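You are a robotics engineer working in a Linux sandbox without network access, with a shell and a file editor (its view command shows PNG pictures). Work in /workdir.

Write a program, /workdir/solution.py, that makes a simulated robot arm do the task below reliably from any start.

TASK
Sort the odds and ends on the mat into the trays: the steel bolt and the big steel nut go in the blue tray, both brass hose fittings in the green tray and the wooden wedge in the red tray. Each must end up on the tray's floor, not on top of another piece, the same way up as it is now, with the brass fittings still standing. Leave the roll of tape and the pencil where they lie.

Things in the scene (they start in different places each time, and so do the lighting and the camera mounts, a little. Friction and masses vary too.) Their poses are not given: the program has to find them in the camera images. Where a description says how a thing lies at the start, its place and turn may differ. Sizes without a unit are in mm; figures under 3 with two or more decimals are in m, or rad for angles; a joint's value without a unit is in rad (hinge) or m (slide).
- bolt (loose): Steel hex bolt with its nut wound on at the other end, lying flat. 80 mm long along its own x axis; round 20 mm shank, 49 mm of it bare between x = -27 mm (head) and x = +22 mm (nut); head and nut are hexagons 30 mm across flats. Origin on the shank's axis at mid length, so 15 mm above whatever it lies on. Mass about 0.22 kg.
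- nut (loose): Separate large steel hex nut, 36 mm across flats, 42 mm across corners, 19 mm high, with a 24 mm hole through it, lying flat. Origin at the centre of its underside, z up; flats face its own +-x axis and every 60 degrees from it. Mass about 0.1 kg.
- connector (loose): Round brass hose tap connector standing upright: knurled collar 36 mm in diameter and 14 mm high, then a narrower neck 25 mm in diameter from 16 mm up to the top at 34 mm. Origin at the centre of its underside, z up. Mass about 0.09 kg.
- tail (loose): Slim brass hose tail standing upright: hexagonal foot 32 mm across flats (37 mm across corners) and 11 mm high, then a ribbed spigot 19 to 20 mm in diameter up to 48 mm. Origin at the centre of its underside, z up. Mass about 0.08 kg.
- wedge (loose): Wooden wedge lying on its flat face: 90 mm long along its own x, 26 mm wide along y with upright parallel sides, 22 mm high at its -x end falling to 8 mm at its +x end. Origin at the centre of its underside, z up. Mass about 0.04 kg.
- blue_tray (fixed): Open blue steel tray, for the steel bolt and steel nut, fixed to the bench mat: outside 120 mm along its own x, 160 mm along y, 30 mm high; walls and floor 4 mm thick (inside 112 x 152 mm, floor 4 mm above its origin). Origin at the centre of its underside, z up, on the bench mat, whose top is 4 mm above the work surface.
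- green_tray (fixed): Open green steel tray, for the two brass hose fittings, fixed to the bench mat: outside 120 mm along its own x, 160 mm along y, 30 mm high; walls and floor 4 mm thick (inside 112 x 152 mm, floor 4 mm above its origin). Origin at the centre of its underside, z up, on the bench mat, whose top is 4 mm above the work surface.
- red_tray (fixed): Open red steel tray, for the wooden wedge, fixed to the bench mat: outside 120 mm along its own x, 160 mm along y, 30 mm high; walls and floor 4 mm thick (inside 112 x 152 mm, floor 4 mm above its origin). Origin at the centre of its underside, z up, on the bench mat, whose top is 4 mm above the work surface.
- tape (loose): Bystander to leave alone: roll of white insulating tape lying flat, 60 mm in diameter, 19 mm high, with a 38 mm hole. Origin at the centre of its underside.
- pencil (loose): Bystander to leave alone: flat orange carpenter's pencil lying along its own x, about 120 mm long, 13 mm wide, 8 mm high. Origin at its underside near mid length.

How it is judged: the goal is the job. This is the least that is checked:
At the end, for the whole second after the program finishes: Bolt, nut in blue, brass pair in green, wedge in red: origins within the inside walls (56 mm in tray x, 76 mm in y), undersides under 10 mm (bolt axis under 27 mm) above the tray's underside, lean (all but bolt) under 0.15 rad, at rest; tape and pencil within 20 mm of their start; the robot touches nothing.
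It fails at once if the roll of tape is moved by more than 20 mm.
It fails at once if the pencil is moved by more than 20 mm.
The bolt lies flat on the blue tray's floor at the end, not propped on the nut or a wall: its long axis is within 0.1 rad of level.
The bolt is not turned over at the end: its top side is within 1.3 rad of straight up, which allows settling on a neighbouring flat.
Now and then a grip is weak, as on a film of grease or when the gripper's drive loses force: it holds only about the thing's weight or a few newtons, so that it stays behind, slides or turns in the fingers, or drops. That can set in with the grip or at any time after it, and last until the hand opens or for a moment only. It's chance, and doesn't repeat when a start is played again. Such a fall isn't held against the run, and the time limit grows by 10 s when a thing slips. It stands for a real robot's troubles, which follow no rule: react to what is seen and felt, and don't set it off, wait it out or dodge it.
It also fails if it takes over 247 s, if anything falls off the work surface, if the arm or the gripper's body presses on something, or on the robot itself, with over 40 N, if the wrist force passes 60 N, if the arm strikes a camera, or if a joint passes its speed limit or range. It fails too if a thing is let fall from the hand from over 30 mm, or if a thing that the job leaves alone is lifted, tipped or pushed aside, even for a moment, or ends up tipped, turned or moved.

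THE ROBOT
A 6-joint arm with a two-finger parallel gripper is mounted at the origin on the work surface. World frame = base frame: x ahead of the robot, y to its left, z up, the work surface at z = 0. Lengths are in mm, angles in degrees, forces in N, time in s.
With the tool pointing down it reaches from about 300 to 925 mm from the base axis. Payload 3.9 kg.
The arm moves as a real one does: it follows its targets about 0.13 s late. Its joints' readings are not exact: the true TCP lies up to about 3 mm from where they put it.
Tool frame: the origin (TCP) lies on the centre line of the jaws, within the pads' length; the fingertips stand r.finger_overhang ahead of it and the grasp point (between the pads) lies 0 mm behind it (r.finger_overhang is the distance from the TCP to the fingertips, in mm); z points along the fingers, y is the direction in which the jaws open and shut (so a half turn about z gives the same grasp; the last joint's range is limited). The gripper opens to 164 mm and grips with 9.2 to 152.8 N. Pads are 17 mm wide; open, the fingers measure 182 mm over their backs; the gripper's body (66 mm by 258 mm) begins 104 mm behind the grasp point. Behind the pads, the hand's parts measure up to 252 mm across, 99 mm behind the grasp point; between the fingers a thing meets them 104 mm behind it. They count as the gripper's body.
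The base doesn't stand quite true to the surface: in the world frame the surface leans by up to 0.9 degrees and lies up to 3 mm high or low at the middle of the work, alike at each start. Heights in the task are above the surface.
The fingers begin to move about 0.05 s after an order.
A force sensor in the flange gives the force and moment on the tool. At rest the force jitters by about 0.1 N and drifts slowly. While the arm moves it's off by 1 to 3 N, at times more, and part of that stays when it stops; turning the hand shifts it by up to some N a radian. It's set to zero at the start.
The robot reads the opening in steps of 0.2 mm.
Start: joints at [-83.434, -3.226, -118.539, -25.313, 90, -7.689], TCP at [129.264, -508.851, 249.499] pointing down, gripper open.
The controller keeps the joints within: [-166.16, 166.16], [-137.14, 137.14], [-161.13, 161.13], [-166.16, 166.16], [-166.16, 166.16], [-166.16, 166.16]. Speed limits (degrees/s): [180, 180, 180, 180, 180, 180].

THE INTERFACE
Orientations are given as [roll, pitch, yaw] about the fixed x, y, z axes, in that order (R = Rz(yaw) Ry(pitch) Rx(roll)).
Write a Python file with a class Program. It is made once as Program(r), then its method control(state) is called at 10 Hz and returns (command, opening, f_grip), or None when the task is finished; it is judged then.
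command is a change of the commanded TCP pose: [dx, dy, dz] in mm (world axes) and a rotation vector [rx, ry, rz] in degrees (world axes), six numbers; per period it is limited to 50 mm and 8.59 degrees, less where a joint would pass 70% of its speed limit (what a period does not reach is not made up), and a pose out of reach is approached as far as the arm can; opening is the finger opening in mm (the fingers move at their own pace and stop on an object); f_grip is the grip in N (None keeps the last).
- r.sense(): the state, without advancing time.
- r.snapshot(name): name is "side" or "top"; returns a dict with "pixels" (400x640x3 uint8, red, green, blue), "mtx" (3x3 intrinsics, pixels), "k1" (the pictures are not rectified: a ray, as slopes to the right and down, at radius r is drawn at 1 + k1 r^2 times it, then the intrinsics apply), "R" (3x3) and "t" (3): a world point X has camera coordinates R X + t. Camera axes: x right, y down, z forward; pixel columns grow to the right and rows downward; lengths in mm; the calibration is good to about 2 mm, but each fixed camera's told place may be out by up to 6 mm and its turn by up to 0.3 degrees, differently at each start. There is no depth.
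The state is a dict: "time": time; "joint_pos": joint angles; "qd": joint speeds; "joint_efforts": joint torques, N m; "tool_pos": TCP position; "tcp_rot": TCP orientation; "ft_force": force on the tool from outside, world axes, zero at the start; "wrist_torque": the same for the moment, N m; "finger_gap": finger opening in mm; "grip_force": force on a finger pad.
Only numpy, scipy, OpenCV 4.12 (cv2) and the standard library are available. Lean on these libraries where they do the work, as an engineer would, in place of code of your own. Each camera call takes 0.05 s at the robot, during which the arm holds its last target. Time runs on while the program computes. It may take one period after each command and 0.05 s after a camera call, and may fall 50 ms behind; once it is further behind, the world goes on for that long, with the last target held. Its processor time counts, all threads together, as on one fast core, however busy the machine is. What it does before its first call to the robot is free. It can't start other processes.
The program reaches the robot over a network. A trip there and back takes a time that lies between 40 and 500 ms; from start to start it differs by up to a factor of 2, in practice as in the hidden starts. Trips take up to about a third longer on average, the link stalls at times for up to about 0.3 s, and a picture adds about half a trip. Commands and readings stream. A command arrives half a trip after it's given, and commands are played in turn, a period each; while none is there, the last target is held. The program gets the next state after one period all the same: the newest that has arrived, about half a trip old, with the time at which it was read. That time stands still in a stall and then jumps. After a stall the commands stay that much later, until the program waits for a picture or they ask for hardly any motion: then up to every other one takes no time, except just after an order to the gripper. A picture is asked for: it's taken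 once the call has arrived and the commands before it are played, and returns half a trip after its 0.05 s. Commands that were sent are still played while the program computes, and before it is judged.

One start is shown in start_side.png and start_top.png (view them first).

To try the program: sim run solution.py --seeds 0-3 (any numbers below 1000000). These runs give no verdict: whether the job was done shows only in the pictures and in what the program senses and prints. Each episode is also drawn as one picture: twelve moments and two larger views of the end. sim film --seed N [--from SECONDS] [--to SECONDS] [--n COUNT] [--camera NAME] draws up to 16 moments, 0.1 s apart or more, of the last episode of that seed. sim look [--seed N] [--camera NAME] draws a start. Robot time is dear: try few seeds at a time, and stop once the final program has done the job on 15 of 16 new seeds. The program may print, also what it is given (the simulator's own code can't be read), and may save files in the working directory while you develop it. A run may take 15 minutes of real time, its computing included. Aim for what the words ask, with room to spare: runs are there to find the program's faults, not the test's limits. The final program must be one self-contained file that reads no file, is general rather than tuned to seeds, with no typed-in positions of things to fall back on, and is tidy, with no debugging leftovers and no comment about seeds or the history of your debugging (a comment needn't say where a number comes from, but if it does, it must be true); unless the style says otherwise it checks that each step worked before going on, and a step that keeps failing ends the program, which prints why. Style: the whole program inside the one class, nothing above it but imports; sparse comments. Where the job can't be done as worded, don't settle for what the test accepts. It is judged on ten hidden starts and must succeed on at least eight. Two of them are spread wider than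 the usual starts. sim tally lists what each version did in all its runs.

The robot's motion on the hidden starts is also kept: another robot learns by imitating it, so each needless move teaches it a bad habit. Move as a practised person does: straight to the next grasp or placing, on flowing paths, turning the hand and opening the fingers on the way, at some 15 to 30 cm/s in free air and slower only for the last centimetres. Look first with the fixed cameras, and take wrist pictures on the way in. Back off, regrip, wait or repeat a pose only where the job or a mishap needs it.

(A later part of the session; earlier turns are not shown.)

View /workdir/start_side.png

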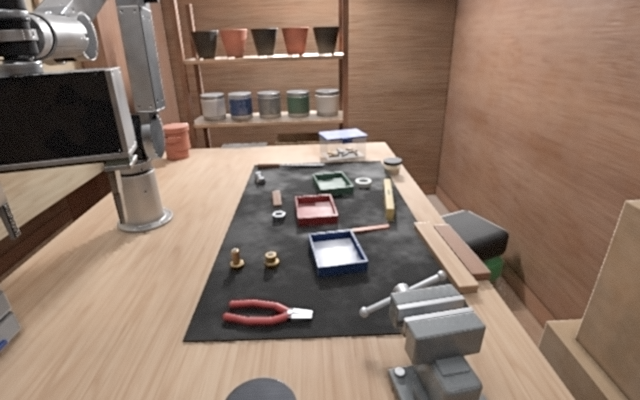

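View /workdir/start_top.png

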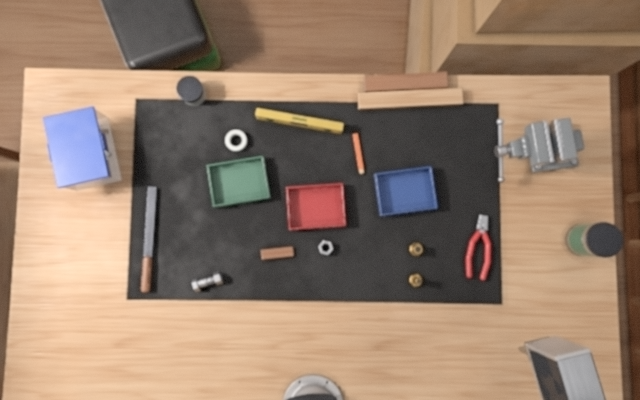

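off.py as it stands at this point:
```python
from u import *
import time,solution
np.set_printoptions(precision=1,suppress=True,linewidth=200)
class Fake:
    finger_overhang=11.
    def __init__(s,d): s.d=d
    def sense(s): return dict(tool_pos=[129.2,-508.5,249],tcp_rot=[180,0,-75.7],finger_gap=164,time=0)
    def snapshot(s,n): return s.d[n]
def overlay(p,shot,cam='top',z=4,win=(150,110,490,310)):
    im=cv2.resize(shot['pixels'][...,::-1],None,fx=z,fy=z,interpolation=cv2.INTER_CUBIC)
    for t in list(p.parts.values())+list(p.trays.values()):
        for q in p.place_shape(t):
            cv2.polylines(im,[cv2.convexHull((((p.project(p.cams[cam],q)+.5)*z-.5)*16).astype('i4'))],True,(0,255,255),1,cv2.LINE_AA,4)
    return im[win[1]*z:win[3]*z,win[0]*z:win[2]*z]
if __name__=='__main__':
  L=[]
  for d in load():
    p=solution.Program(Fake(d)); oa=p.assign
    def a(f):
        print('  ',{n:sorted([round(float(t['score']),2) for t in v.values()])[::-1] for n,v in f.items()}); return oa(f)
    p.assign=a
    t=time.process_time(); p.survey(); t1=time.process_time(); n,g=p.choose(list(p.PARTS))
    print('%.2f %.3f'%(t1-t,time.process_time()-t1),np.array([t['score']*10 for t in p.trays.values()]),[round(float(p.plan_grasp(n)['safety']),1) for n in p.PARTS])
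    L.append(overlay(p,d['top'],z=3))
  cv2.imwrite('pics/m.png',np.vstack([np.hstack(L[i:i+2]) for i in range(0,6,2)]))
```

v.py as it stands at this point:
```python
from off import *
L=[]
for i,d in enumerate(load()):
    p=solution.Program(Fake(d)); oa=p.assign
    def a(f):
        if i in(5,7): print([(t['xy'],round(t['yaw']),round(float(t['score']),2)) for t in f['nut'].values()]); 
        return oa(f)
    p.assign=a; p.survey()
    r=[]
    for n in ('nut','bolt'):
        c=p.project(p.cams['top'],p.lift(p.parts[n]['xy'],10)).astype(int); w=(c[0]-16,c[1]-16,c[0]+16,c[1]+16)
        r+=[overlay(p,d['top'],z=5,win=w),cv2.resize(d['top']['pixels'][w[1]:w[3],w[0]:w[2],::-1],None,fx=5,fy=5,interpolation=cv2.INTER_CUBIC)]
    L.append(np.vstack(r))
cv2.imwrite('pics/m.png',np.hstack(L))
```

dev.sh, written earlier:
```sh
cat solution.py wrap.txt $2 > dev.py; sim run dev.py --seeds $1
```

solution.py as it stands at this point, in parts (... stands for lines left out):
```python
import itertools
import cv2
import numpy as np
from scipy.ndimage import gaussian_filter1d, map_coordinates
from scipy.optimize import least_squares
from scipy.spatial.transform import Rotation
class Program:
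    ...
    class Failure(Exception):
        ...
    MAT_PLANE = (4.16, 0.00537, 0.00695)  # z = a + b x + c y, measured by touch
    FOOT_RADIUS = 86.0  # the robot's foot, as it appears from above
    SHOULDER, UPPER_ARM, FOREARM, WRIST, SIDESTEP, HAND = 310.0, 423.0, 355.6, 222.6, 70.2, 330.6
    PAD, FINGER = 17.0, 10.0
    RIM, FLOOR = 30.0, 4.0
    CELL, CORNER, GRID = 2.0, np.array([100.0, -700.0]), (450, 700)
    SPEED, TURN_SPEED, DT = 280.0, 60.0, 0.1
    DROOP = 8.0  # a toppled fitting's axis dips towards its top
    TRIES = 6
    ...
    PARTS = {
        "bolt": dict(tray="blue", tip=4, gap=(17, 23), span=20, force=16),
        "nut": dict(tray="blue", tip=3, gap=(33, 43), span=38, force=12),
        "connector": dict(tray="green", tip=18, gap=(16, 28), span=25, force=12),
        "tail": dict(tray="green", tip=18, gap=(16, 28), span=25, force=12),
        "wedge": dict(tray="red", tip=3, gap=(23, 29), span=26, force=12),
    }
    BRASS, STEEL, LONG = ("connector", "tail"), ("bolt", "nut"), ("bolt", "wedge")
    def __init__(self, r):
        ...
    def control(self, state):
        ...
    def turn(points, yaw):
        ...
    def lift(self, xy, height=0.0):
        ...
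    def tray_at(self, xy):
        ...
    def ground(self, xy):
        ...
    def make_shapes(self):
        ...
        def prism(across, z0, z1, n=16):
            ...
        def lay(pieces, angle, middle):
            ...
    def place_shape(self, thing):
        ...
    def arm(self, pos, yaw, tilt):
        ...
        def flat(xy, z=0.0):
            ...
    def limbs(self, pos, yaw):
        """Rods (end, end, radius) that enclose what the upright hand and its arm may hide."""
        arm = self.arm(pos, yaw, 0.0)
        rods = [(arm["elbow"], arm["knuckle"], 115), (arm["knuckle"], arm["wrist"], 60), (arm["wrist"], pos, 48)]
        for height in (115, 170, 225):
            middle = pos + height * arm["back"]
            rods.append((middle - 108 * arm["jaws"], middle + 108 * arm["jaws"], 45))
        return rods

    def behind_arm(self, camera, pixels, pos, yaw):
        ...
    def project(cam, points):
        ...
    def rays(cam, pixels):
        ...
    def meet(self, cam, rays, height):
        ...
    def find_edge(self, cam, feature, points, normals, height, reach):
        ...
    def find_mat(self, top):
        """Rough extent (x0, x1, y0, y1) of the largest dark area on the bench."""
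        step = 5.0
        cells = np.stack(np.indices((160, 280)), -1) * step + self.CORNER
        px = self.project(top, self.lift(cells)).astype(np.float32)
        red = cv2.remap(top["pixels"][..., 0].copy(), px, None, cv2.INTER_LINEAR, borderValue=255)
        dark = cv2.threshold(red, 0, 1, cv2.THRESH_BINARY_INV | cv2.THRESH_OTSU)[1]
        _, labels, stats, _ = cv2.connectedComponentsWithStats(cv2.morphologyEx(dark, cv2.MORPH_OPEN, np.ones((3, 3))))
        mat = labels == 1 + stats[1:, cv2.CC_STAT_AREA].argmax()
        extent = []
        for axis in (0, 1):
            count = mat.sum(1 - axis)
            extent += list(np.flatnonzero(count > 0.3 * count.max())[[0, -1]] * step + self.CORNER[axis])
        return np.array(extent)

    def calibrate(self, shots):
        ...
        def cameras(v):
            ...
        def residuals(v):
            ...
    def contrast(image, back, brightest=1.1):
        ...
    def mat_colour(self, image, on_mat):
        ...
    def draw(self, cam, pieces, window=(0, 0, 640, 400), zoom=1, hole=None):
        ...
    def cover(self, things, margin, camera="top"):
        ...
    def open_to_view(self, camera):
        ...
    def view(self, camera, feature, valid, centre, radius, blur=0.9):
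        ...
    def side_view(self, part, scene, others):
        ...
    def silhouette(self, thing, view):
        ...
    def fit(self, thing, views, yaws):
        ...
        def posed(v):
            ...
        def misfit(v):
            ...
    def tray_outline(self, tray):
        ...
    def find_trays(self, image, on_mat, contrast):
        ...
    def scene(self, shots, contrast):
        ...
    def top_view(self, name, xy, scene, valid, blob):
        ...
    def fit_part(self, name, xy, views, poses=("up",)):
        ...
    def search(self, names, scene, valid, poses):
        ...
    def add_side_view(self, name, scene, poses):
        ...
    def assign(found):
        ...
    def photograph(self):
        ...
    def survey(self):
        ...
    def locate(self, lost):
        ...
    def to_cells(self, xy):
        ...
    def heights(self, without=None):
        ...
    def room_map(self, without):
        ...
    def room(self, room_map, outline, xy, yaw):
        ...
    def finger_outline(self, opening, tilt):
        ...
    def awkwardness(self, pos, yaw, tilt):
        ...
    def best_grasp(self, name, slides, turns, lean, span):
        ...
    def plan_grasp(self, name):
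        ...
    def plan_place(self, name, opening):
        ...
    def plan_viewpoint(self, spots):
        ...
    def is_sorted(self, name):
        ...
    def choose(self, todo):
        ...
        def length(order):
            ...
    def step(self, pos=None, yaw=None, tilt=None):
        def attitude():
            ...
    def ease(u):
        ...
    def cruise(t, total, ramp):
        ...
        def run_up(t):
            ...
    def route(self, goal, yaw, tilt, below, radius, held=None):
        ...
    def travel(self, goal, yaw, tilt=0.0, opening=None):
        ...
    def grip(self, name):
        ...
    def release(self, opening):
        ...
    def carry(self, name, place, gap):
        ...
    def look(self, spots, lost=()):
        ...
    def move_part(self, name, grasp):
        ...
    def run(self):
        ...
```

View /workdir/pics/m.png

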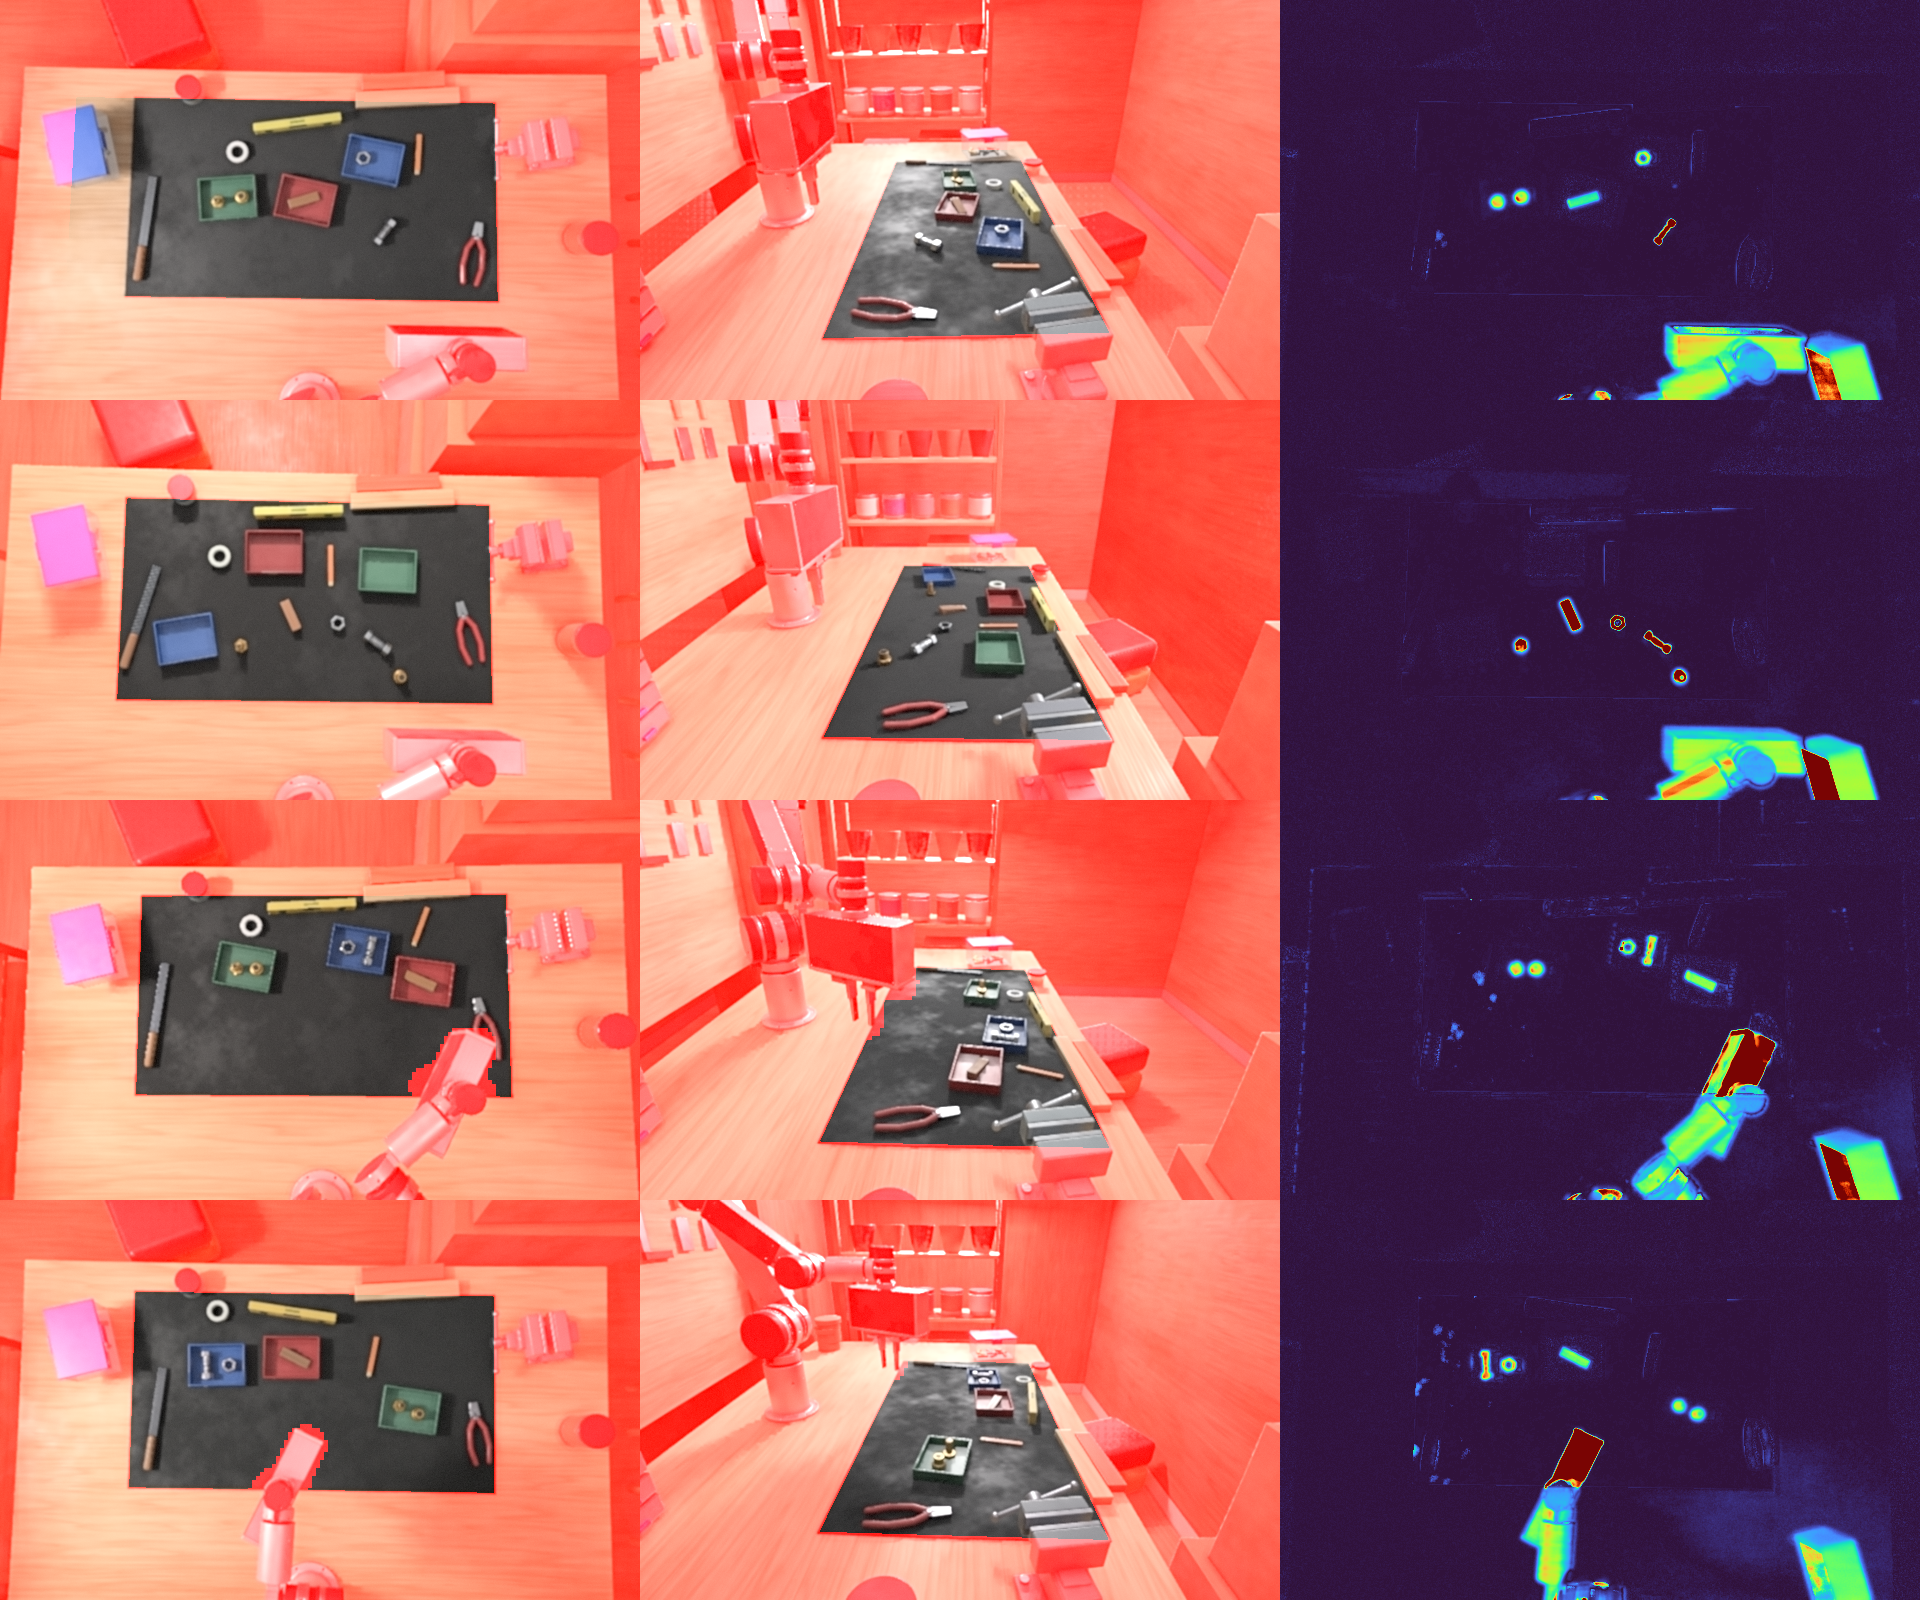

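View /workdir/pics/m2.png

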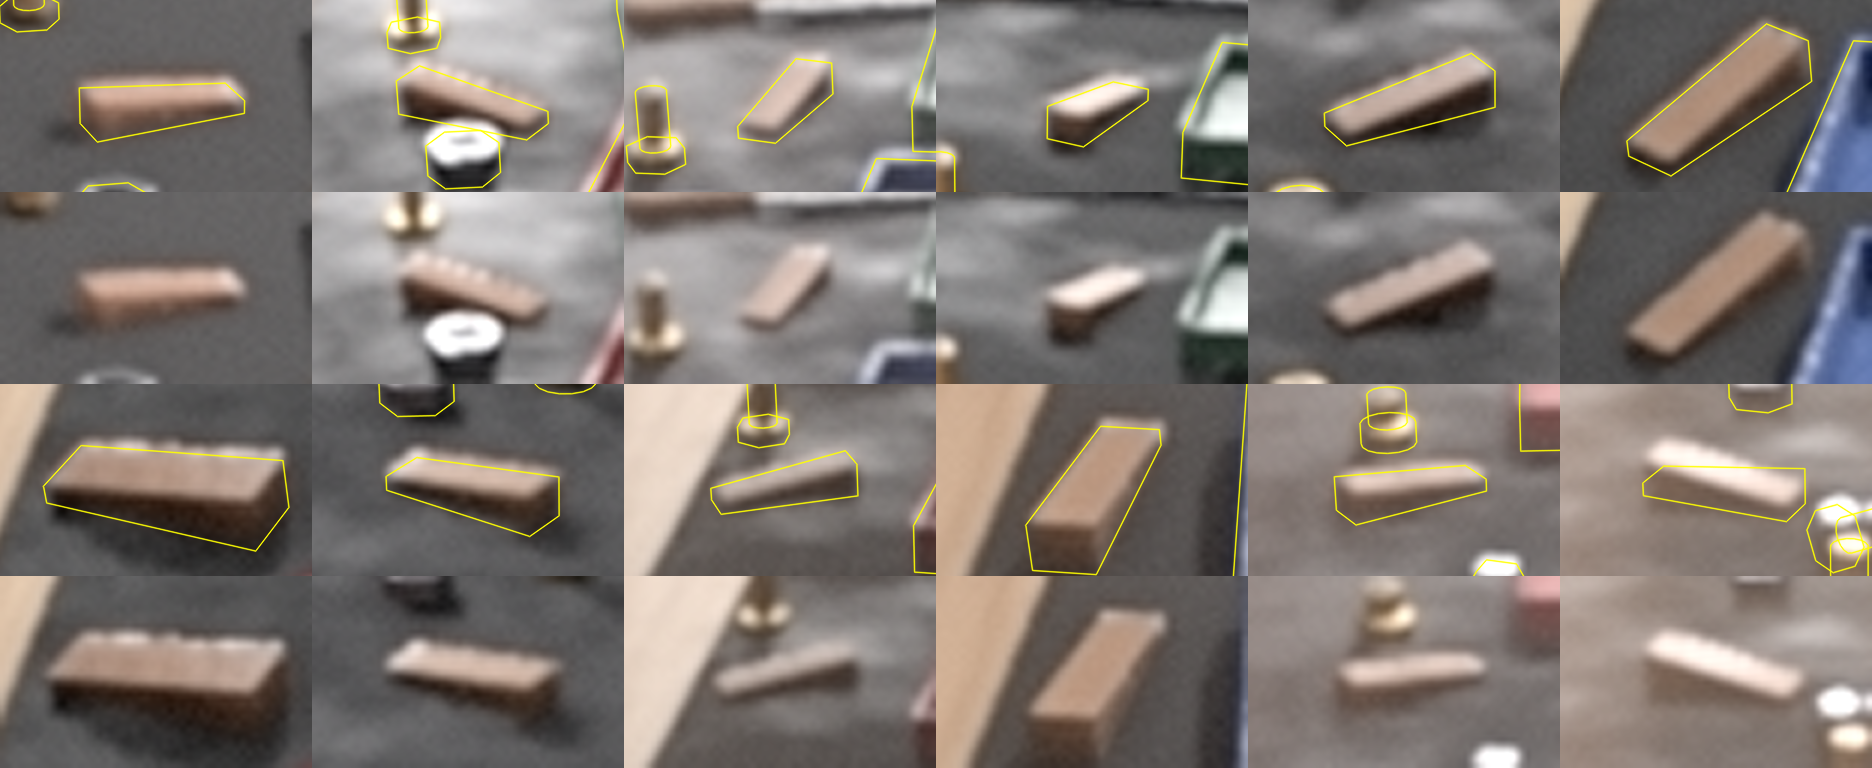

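```bash
cd /workdir; python3 - <<'E'
s=open('solution.py').read()
def sub(a,b):
    global s
    assert s.count(a)==1,a
    s=s.replace(a,b)
sub('''        red = cv2.remap(top["pixels"][..., 0].copy(), px, None, cv2.INTER_LINEAR, borderValue=255)
        dark = cv2.threshold(red, 0, 1, cv2.THRESH_BINARY_INV | cv2.THRESH_OTSU)[1]
''','''        rgb = cv2.remap(top["pixels"], px, None, cv2.INTER_LINEAR, borderValue=(255, 255, 255))
        dark = cv2.threshold(rgb[..., 0].copy(), 0, 1, cv2.THRESH_BINARY_INV | cv2.THRESH_OTSU)[1]
        dark[rgb[..., 0] > 1.3 * rgb[..., 2] + 5] = 0  # wood in shadow
''')
sub("count > 0.3 * count.max()","count > 0.4 * count.max()")
sub("largest dark area","largest dark grey area")
sub("middle - 108 * arm[\"jaws\"], middle + 108 * arm[\"jaws\"], 45)","middle - 112 * arm[\"jaws\"], middle + 112 * arm[\"jaws\"], 47)")
open('solution.py','w').write(s)
E
cat > v.py <<'E'
from off import *
for d in load():
    p=solution.Program(Fake(d)); b=p.find_mat(d['top']); p.survey(); print(b,p.mat[[0,2]].ravel(),p.mat[[1,3]].ravel())
E
python3 v.py
cat > topple.txt <<'E'
Logged = Program
class Program(Logged):
    def survey(s):
        if not s.parts: Logged.survey(s)
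    def run(s):
        s.survey(); rng = np.random.default_rng()
        for name in s.BRASS:
            part = s.parts[name]; rm = s.room_map(name)
            for k in range(3000):
                yaw = rng.uniform(-130, 130); sg = rng.choice([-1, 1]); t0, t1 = -35 * sg, 40 * sg
                g = s.lift(part['xy'], 32 if name == 'tail' else 30)
                intray = k < 1500 and name == s.BRASS[int(s.id, 16) % 2]
                xy = s.trays['green']['xy'] + rng.uniform(-45, 45, 2) if intray else part['xy'] + rng.uniform(-100, 100, 2)
                y2 = yaw + rng.uniform(-60, 60)
                held = Rotation.from_euler('zy', (-yaw, t1 - t0), degrees=True).apply(np.vstack(s.place_shape(part)) - g)
                q = s.lift(xy, s.ground(xy) + max(-held[:, 2].min() + 2, 17))
                ok = s.awkwardness(g[None], np.array([yaw]), t0)[0] < 1 and s.awkwardness(q[None], np.array([y2]), t1)[0] < 1
                if ok and xy[0] > 350 and s.room(rm, s.finger_outline(50, t0), g[None, :2], np.array([yaw]))[0] > 8 and s.room(rm, np.vstack([held[:, :2], s.finger_outline(40, t1)]), xy[None], np.array([y2]))[0] > 6: break
            else: continue
            yield from s.travel(g, yaw, t0, 50); gap = yield from s.grip(name)
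            for pos, y, t, _ in s.route(q, y2, t1, 42, 45, name): yield s.step(pos, y, t)
            yield s.step(); yield from s.release(42)
            a = (y2 + (180 if sg < 0 else 0)) % 360
            s.parts[name] = dict(part, pose='toppled', xy=xy - s.turn(np.array([13., 0]), a), yaw=a, base=s.ground(xy))
            print('TOPPLED', name, gap, s.parts[name]['xy'], round(a), s.tray_at(xy))
        for n in ('bolt', 'nut', 'wedge'): s.parts[n]['skip'] = True
        yield from s.look([s.parts[n]['xy'] for n in s.BRASS], list(s.BRASS))
        yield from Logged.run(s)
    def is_sorted(s, n): return n not in s.BRASS or Logged.is_sorted(s, n)
E
cat >> wrap.txt <<'E'
    def locate(s, lost):
        m = Base.locate(s, lost)
        print('%.1f look' % s.state['time'], lost, m, [(n, p['pose'], p['xy'], round(p['yaw']), round(float(p['score']), 2)) for n, p in s.parts.items() if n in lost or p['pose'] != 'up'], 'min %.2f' % min(p['score'] for p in s.parts.values()))
        return m
    def grip(s, n):
        g = yield from Base.grip(s, n)
        print('%.1f grip' % s.state['time'], n, g and round(g, 1), 'op', s.opening, 'tilt', round(s.tilt), end='; ')
        return g
    def carry(s, n, p, g):
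        t = s.state['time']; r = yield from Base.carry(s, n, p, g)
        print('carried %.1f' % (s.state['time'] - t), '' if r is None else 'LOST at z %.0f, %.0f from goal' % (s.state['tool_pos'][2], np.linalg.norm(r[1] - p['pos'][:2])))
        return r
E
sh dev.sh 4-7 topple.txt
```

```text
[ 290.  850. -510.  525.] [ 291.8 -522.   856.8  521.5] [ 291.9  521.5  856.7 -522.1]
[ 290.  855. -525.  525.] [ 291.7 -525.   859.7  519.4] [ 293.8  520.6  857.6 -526.1]
[ 290.  850. -515.  525.] [ 291.4 -523.7  857.8  517.6] [ 293.3  518.6  855.9 -524.7]
[ 295.  855. -520.  520.] [ 293.4 -523.8  859.6  521.5] [ 293.4  521.5  859.6 -523.9]
[ 290.  855. -530.  520.] [ 293.4 -524.1  857.8  519.9] [ 293.   519.7  858.1 -524. ]
[ 295.  850. -520.  520.] [ 291.3 -524.   857.6  518.9] [ 292.7  519.6  856.3 -524.8]
[ 295.  850. -520.  520.] [ 293.3 -521.9  856.3  521.5] [ 291.5  520.6  858.1 -521. ]
[ 295.  850. -520.  520.] [ 292.8 -522.5  853.7  520.8] [ 293.7  521.3  852.8 -523. ]
[ 295.  850. -525.  515.] [ 292.  -524.9  861.7  519.5] [ 295.4  521.3  858.3 -526.8]
[ 300.  860. -515.  525.] [ 292.5 -523.9  857.1  520.4] [ 291.8  520.   857.8 -523.5]
[ 290.  840. -520.  520.] [ 294.  -522.6  857.   520.6] [ 292.6  519.8  858.4 -521.8]
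[ 290.  850. -515.  525.] [ 293.3 -522.   857.1  521.4] [ 292.   520.7  858.4 -521.3]
seed 4: stopped at 10.32 s: the arm or the gripper's body pressed on something with over 40 N (10.32 s, 0.44 s of it while the program computed)
  peaks (forces smoothed over 0.04 s; joint_speed as a share of its limit): {'wrist_N': 22.79, 'joint_speed': 0.58}
  printed:
    id 2a6c5
    5.3 grip connector 24.7 op 0.0 tilt 35; TOPPLED connector 24.738 [ 490.3 -189.6] 87 None
seed 5: ran (56.52 s, 1.33 s of it while the program computed)
  peaks (forces smoothed over 0.04 s; joint_speed as a share of its limit): {'wrist_N': 9.79, 'joint_speed': 0.42}
  printed:
    id e8947
    5.3 grip connector 24.7 op 0.0 tilt 35; TOPPLED connector 24.738 [ 457.6 -150.5] 224 None
    11.5 grip tail 18.7 op 0.0 tilt 35; TOPPLED tail 18.662 [595.2 -57.4] 257 green
    16.3 look ['connector', 'tail'] [] [('connector', 'toppled', array([ 449.2, -160.5]), 237, 0.9), ('tail', 'toppled', array([590.2, -63.8]), 257, 0.95)] min 0.78
    20.5 grip tail 18.4 op 0.0 tilt -45; carried 2.8 
    27.3 grip connector 24.3 op 0.0 tilt -45; carried 3.3 
    33.0 look () [] [('connector', 'toppled', array([573.6, -76.5]), 264, 0.92)] min 0.77
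    37.3 grip connector 33.6 op 0.0 tilt 0; No good hold on the connector, or no room for it; looking again
    39.2 look ['connector'] [] [('connector', 'toppled', array([572.4, -75.6]), 260, 0.91)] min 0.78
    42.9 grip connector 33.9 op 0.0 tilt 0; No good hold on the connector, or no room for it; looking again
    45.0 look ['connector'] [] [('connector', 'toppled', array([570.8, -75.4]), 268, 0.92)] min 0.78
    48.7 grip connector 33.9 op 0.0 tilt 0; No good hold on the connector, or no room for it; looking again
    50.7 look ['connector'] [] [('connector', 'up', array([570.2, -75.9]), 45, 0.93)] min 0.78
    53.7 look () [] [] min 0.78
    All five parts are in their trays
seed 6: ran (35.83 s, 0.79 s of it while the program computed)
  peaks (forces smoothed over 0.04 s; joint_speed as a share of its limit): {'wrist_N': 5.38, 'joint_speed': 0.62}
  printed:
    id dcdca
    6.0 grip connector 18.7 op 0.0 tilt 35; TOPPLED connector 18.662 [666.5 146.8] 244 green
    12.5 grip tail 24.5 op 0.0 tilt -35; TOPPLED tail 24.520999999999997 [350.6 298.8] 326 None
    17.1 look ['connector', 'tail'] [] [('connector', 'toppled', array([357.1, 287.5]), 333, 0.87), ('tail', 'toppled', array([664.8, 141. ]), 243, 0.95)] min 0.77
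    20.9 grip connector 25.0 op 0.0 tilt 45; carried 3.6 
    28.3 grip tail 18.7 op 0.0 tilt 45; carried 2.6 
    33.2 look () [] [] min 0.81
    All five parts are in their trays
seed 7: ran (75.26 s, 1.81 s of it while the program computed)
  peaks (forces smoothed over 0.04 s; joint_speed as a share of its limit): {'wrist_N': 30.05, 'joint_speed': 0.69}
  printed:
    id 6059a
    5.1 grip connector 24.5 op 0.0 tilt 35; TOPPLED connector 24.520999999999997 [628.3 237.8] 80 green
    11.8 grip tail 18.7 op 0.0 tilt -35; TOPPLED tail 18.662 [420.3 -95.8] 286 None
    16.4 look ['connector', 'tail'] [] [('connector', 'toppled', array([628.5, 250.7]), 86, 0.97), ('tail', 'toppled', array([ 418., -105.]), 284, 0.88)] min 0.81
    19.9 grip tail 18.7 op 0.0 tilt 45; No good hold on the tail, or no room for it; looking again
    22.1 look ['tail'] [] [('connector', 'toppled', array([628.4, 250.6]), 84, 0.98), ('tail', 'toppled', array([ 417.4, -104.9]), 285, 0.89)] min 0.81
    25.6 grip tail 18.7 op 0.0 tilt 45; No good hold on the tail, or no room for it; looking again
    27.8 look ['tail'] [] [('connector', 'toppled', array([628.5, 250.6]), 85, 0.98), ('tail', 'toppled', array([ 416.6, -104.9]), 282, 0.86)] min 0.81
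    31.3 grip tail 18.7 op 0.0 tilt 45; No good hold on the tail, or no room for it; looking again
    33.5 look ['tail'] [] [('connector', 'toppled', array([628.4, 250.6]), 85, 0.98), ('tail', 'toppled', array([ 415.5, -105.2]), 282, 0.91)] min 0.81
    37.0 grip tail 18.7 op 0.0 tilt 45; carried 3.3 
    43.2 grip connector 24.3 op 0.0 tilt -45; carried 2.8 
    48.5 look () [] [('connector', 'toppled', array([626.4, 283.1]), 119, 0.94)] min 0.81
    52.1 grip connector 30.8 op 0.0 tilt 0; No good hold on the connector, or no room for it; looking again
    53.9 look ['connector'] [] [('connector', 'toppled', array([624.1, 278.9]), 119, 0.95)] min 0.81
    56.9 grip connector 32.3 op 0.0 tilt 0; No good hold on the connector, or no room for it; looking again
    58.7 look ['connector'] [] [('connector', 'toppled', array([621. , 275.9]), 112, 0.95)] min 0.81
    61.7 grip connector 33.2 op 0.0 tilt 0; No good hold on the connector, or no room for it; looking again
    63.5 look ['connector'] [] [('connector', 'toppled', array([617.4, 273.6]), 112, 0.96)] min 0.81
    66.4 grip connector 32.3 op 0.0 tilt 0; No good hold on the connector, or no room for it; looking again
    68.2 look ['connector'] [] [('connector', 'toppled', array([614.9, 269.8]), 119, 0.96)] min 0.81
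    71.1 grip connector 32.1 op 0.0 tilt 0; No good hold on the connector, or no room for it; looking again
    72.9 look ['connector'] [] [('connector', 'toppled', array([611.2, 265.5]), 115, 0.95)] min 0.81
    Stopped: the fingers cannot get at the connector
seed 4 drawn, picture: /workdir/pics/film_23_4.png
seed 5 drawn, picture: /workdir/pics/film_23_5.png
seed 6 drawn, picture: /workdir/pics/film_23_6.png
seed 7 drawn, picture: /workdir/pics/film_23_7.png
4 run
```

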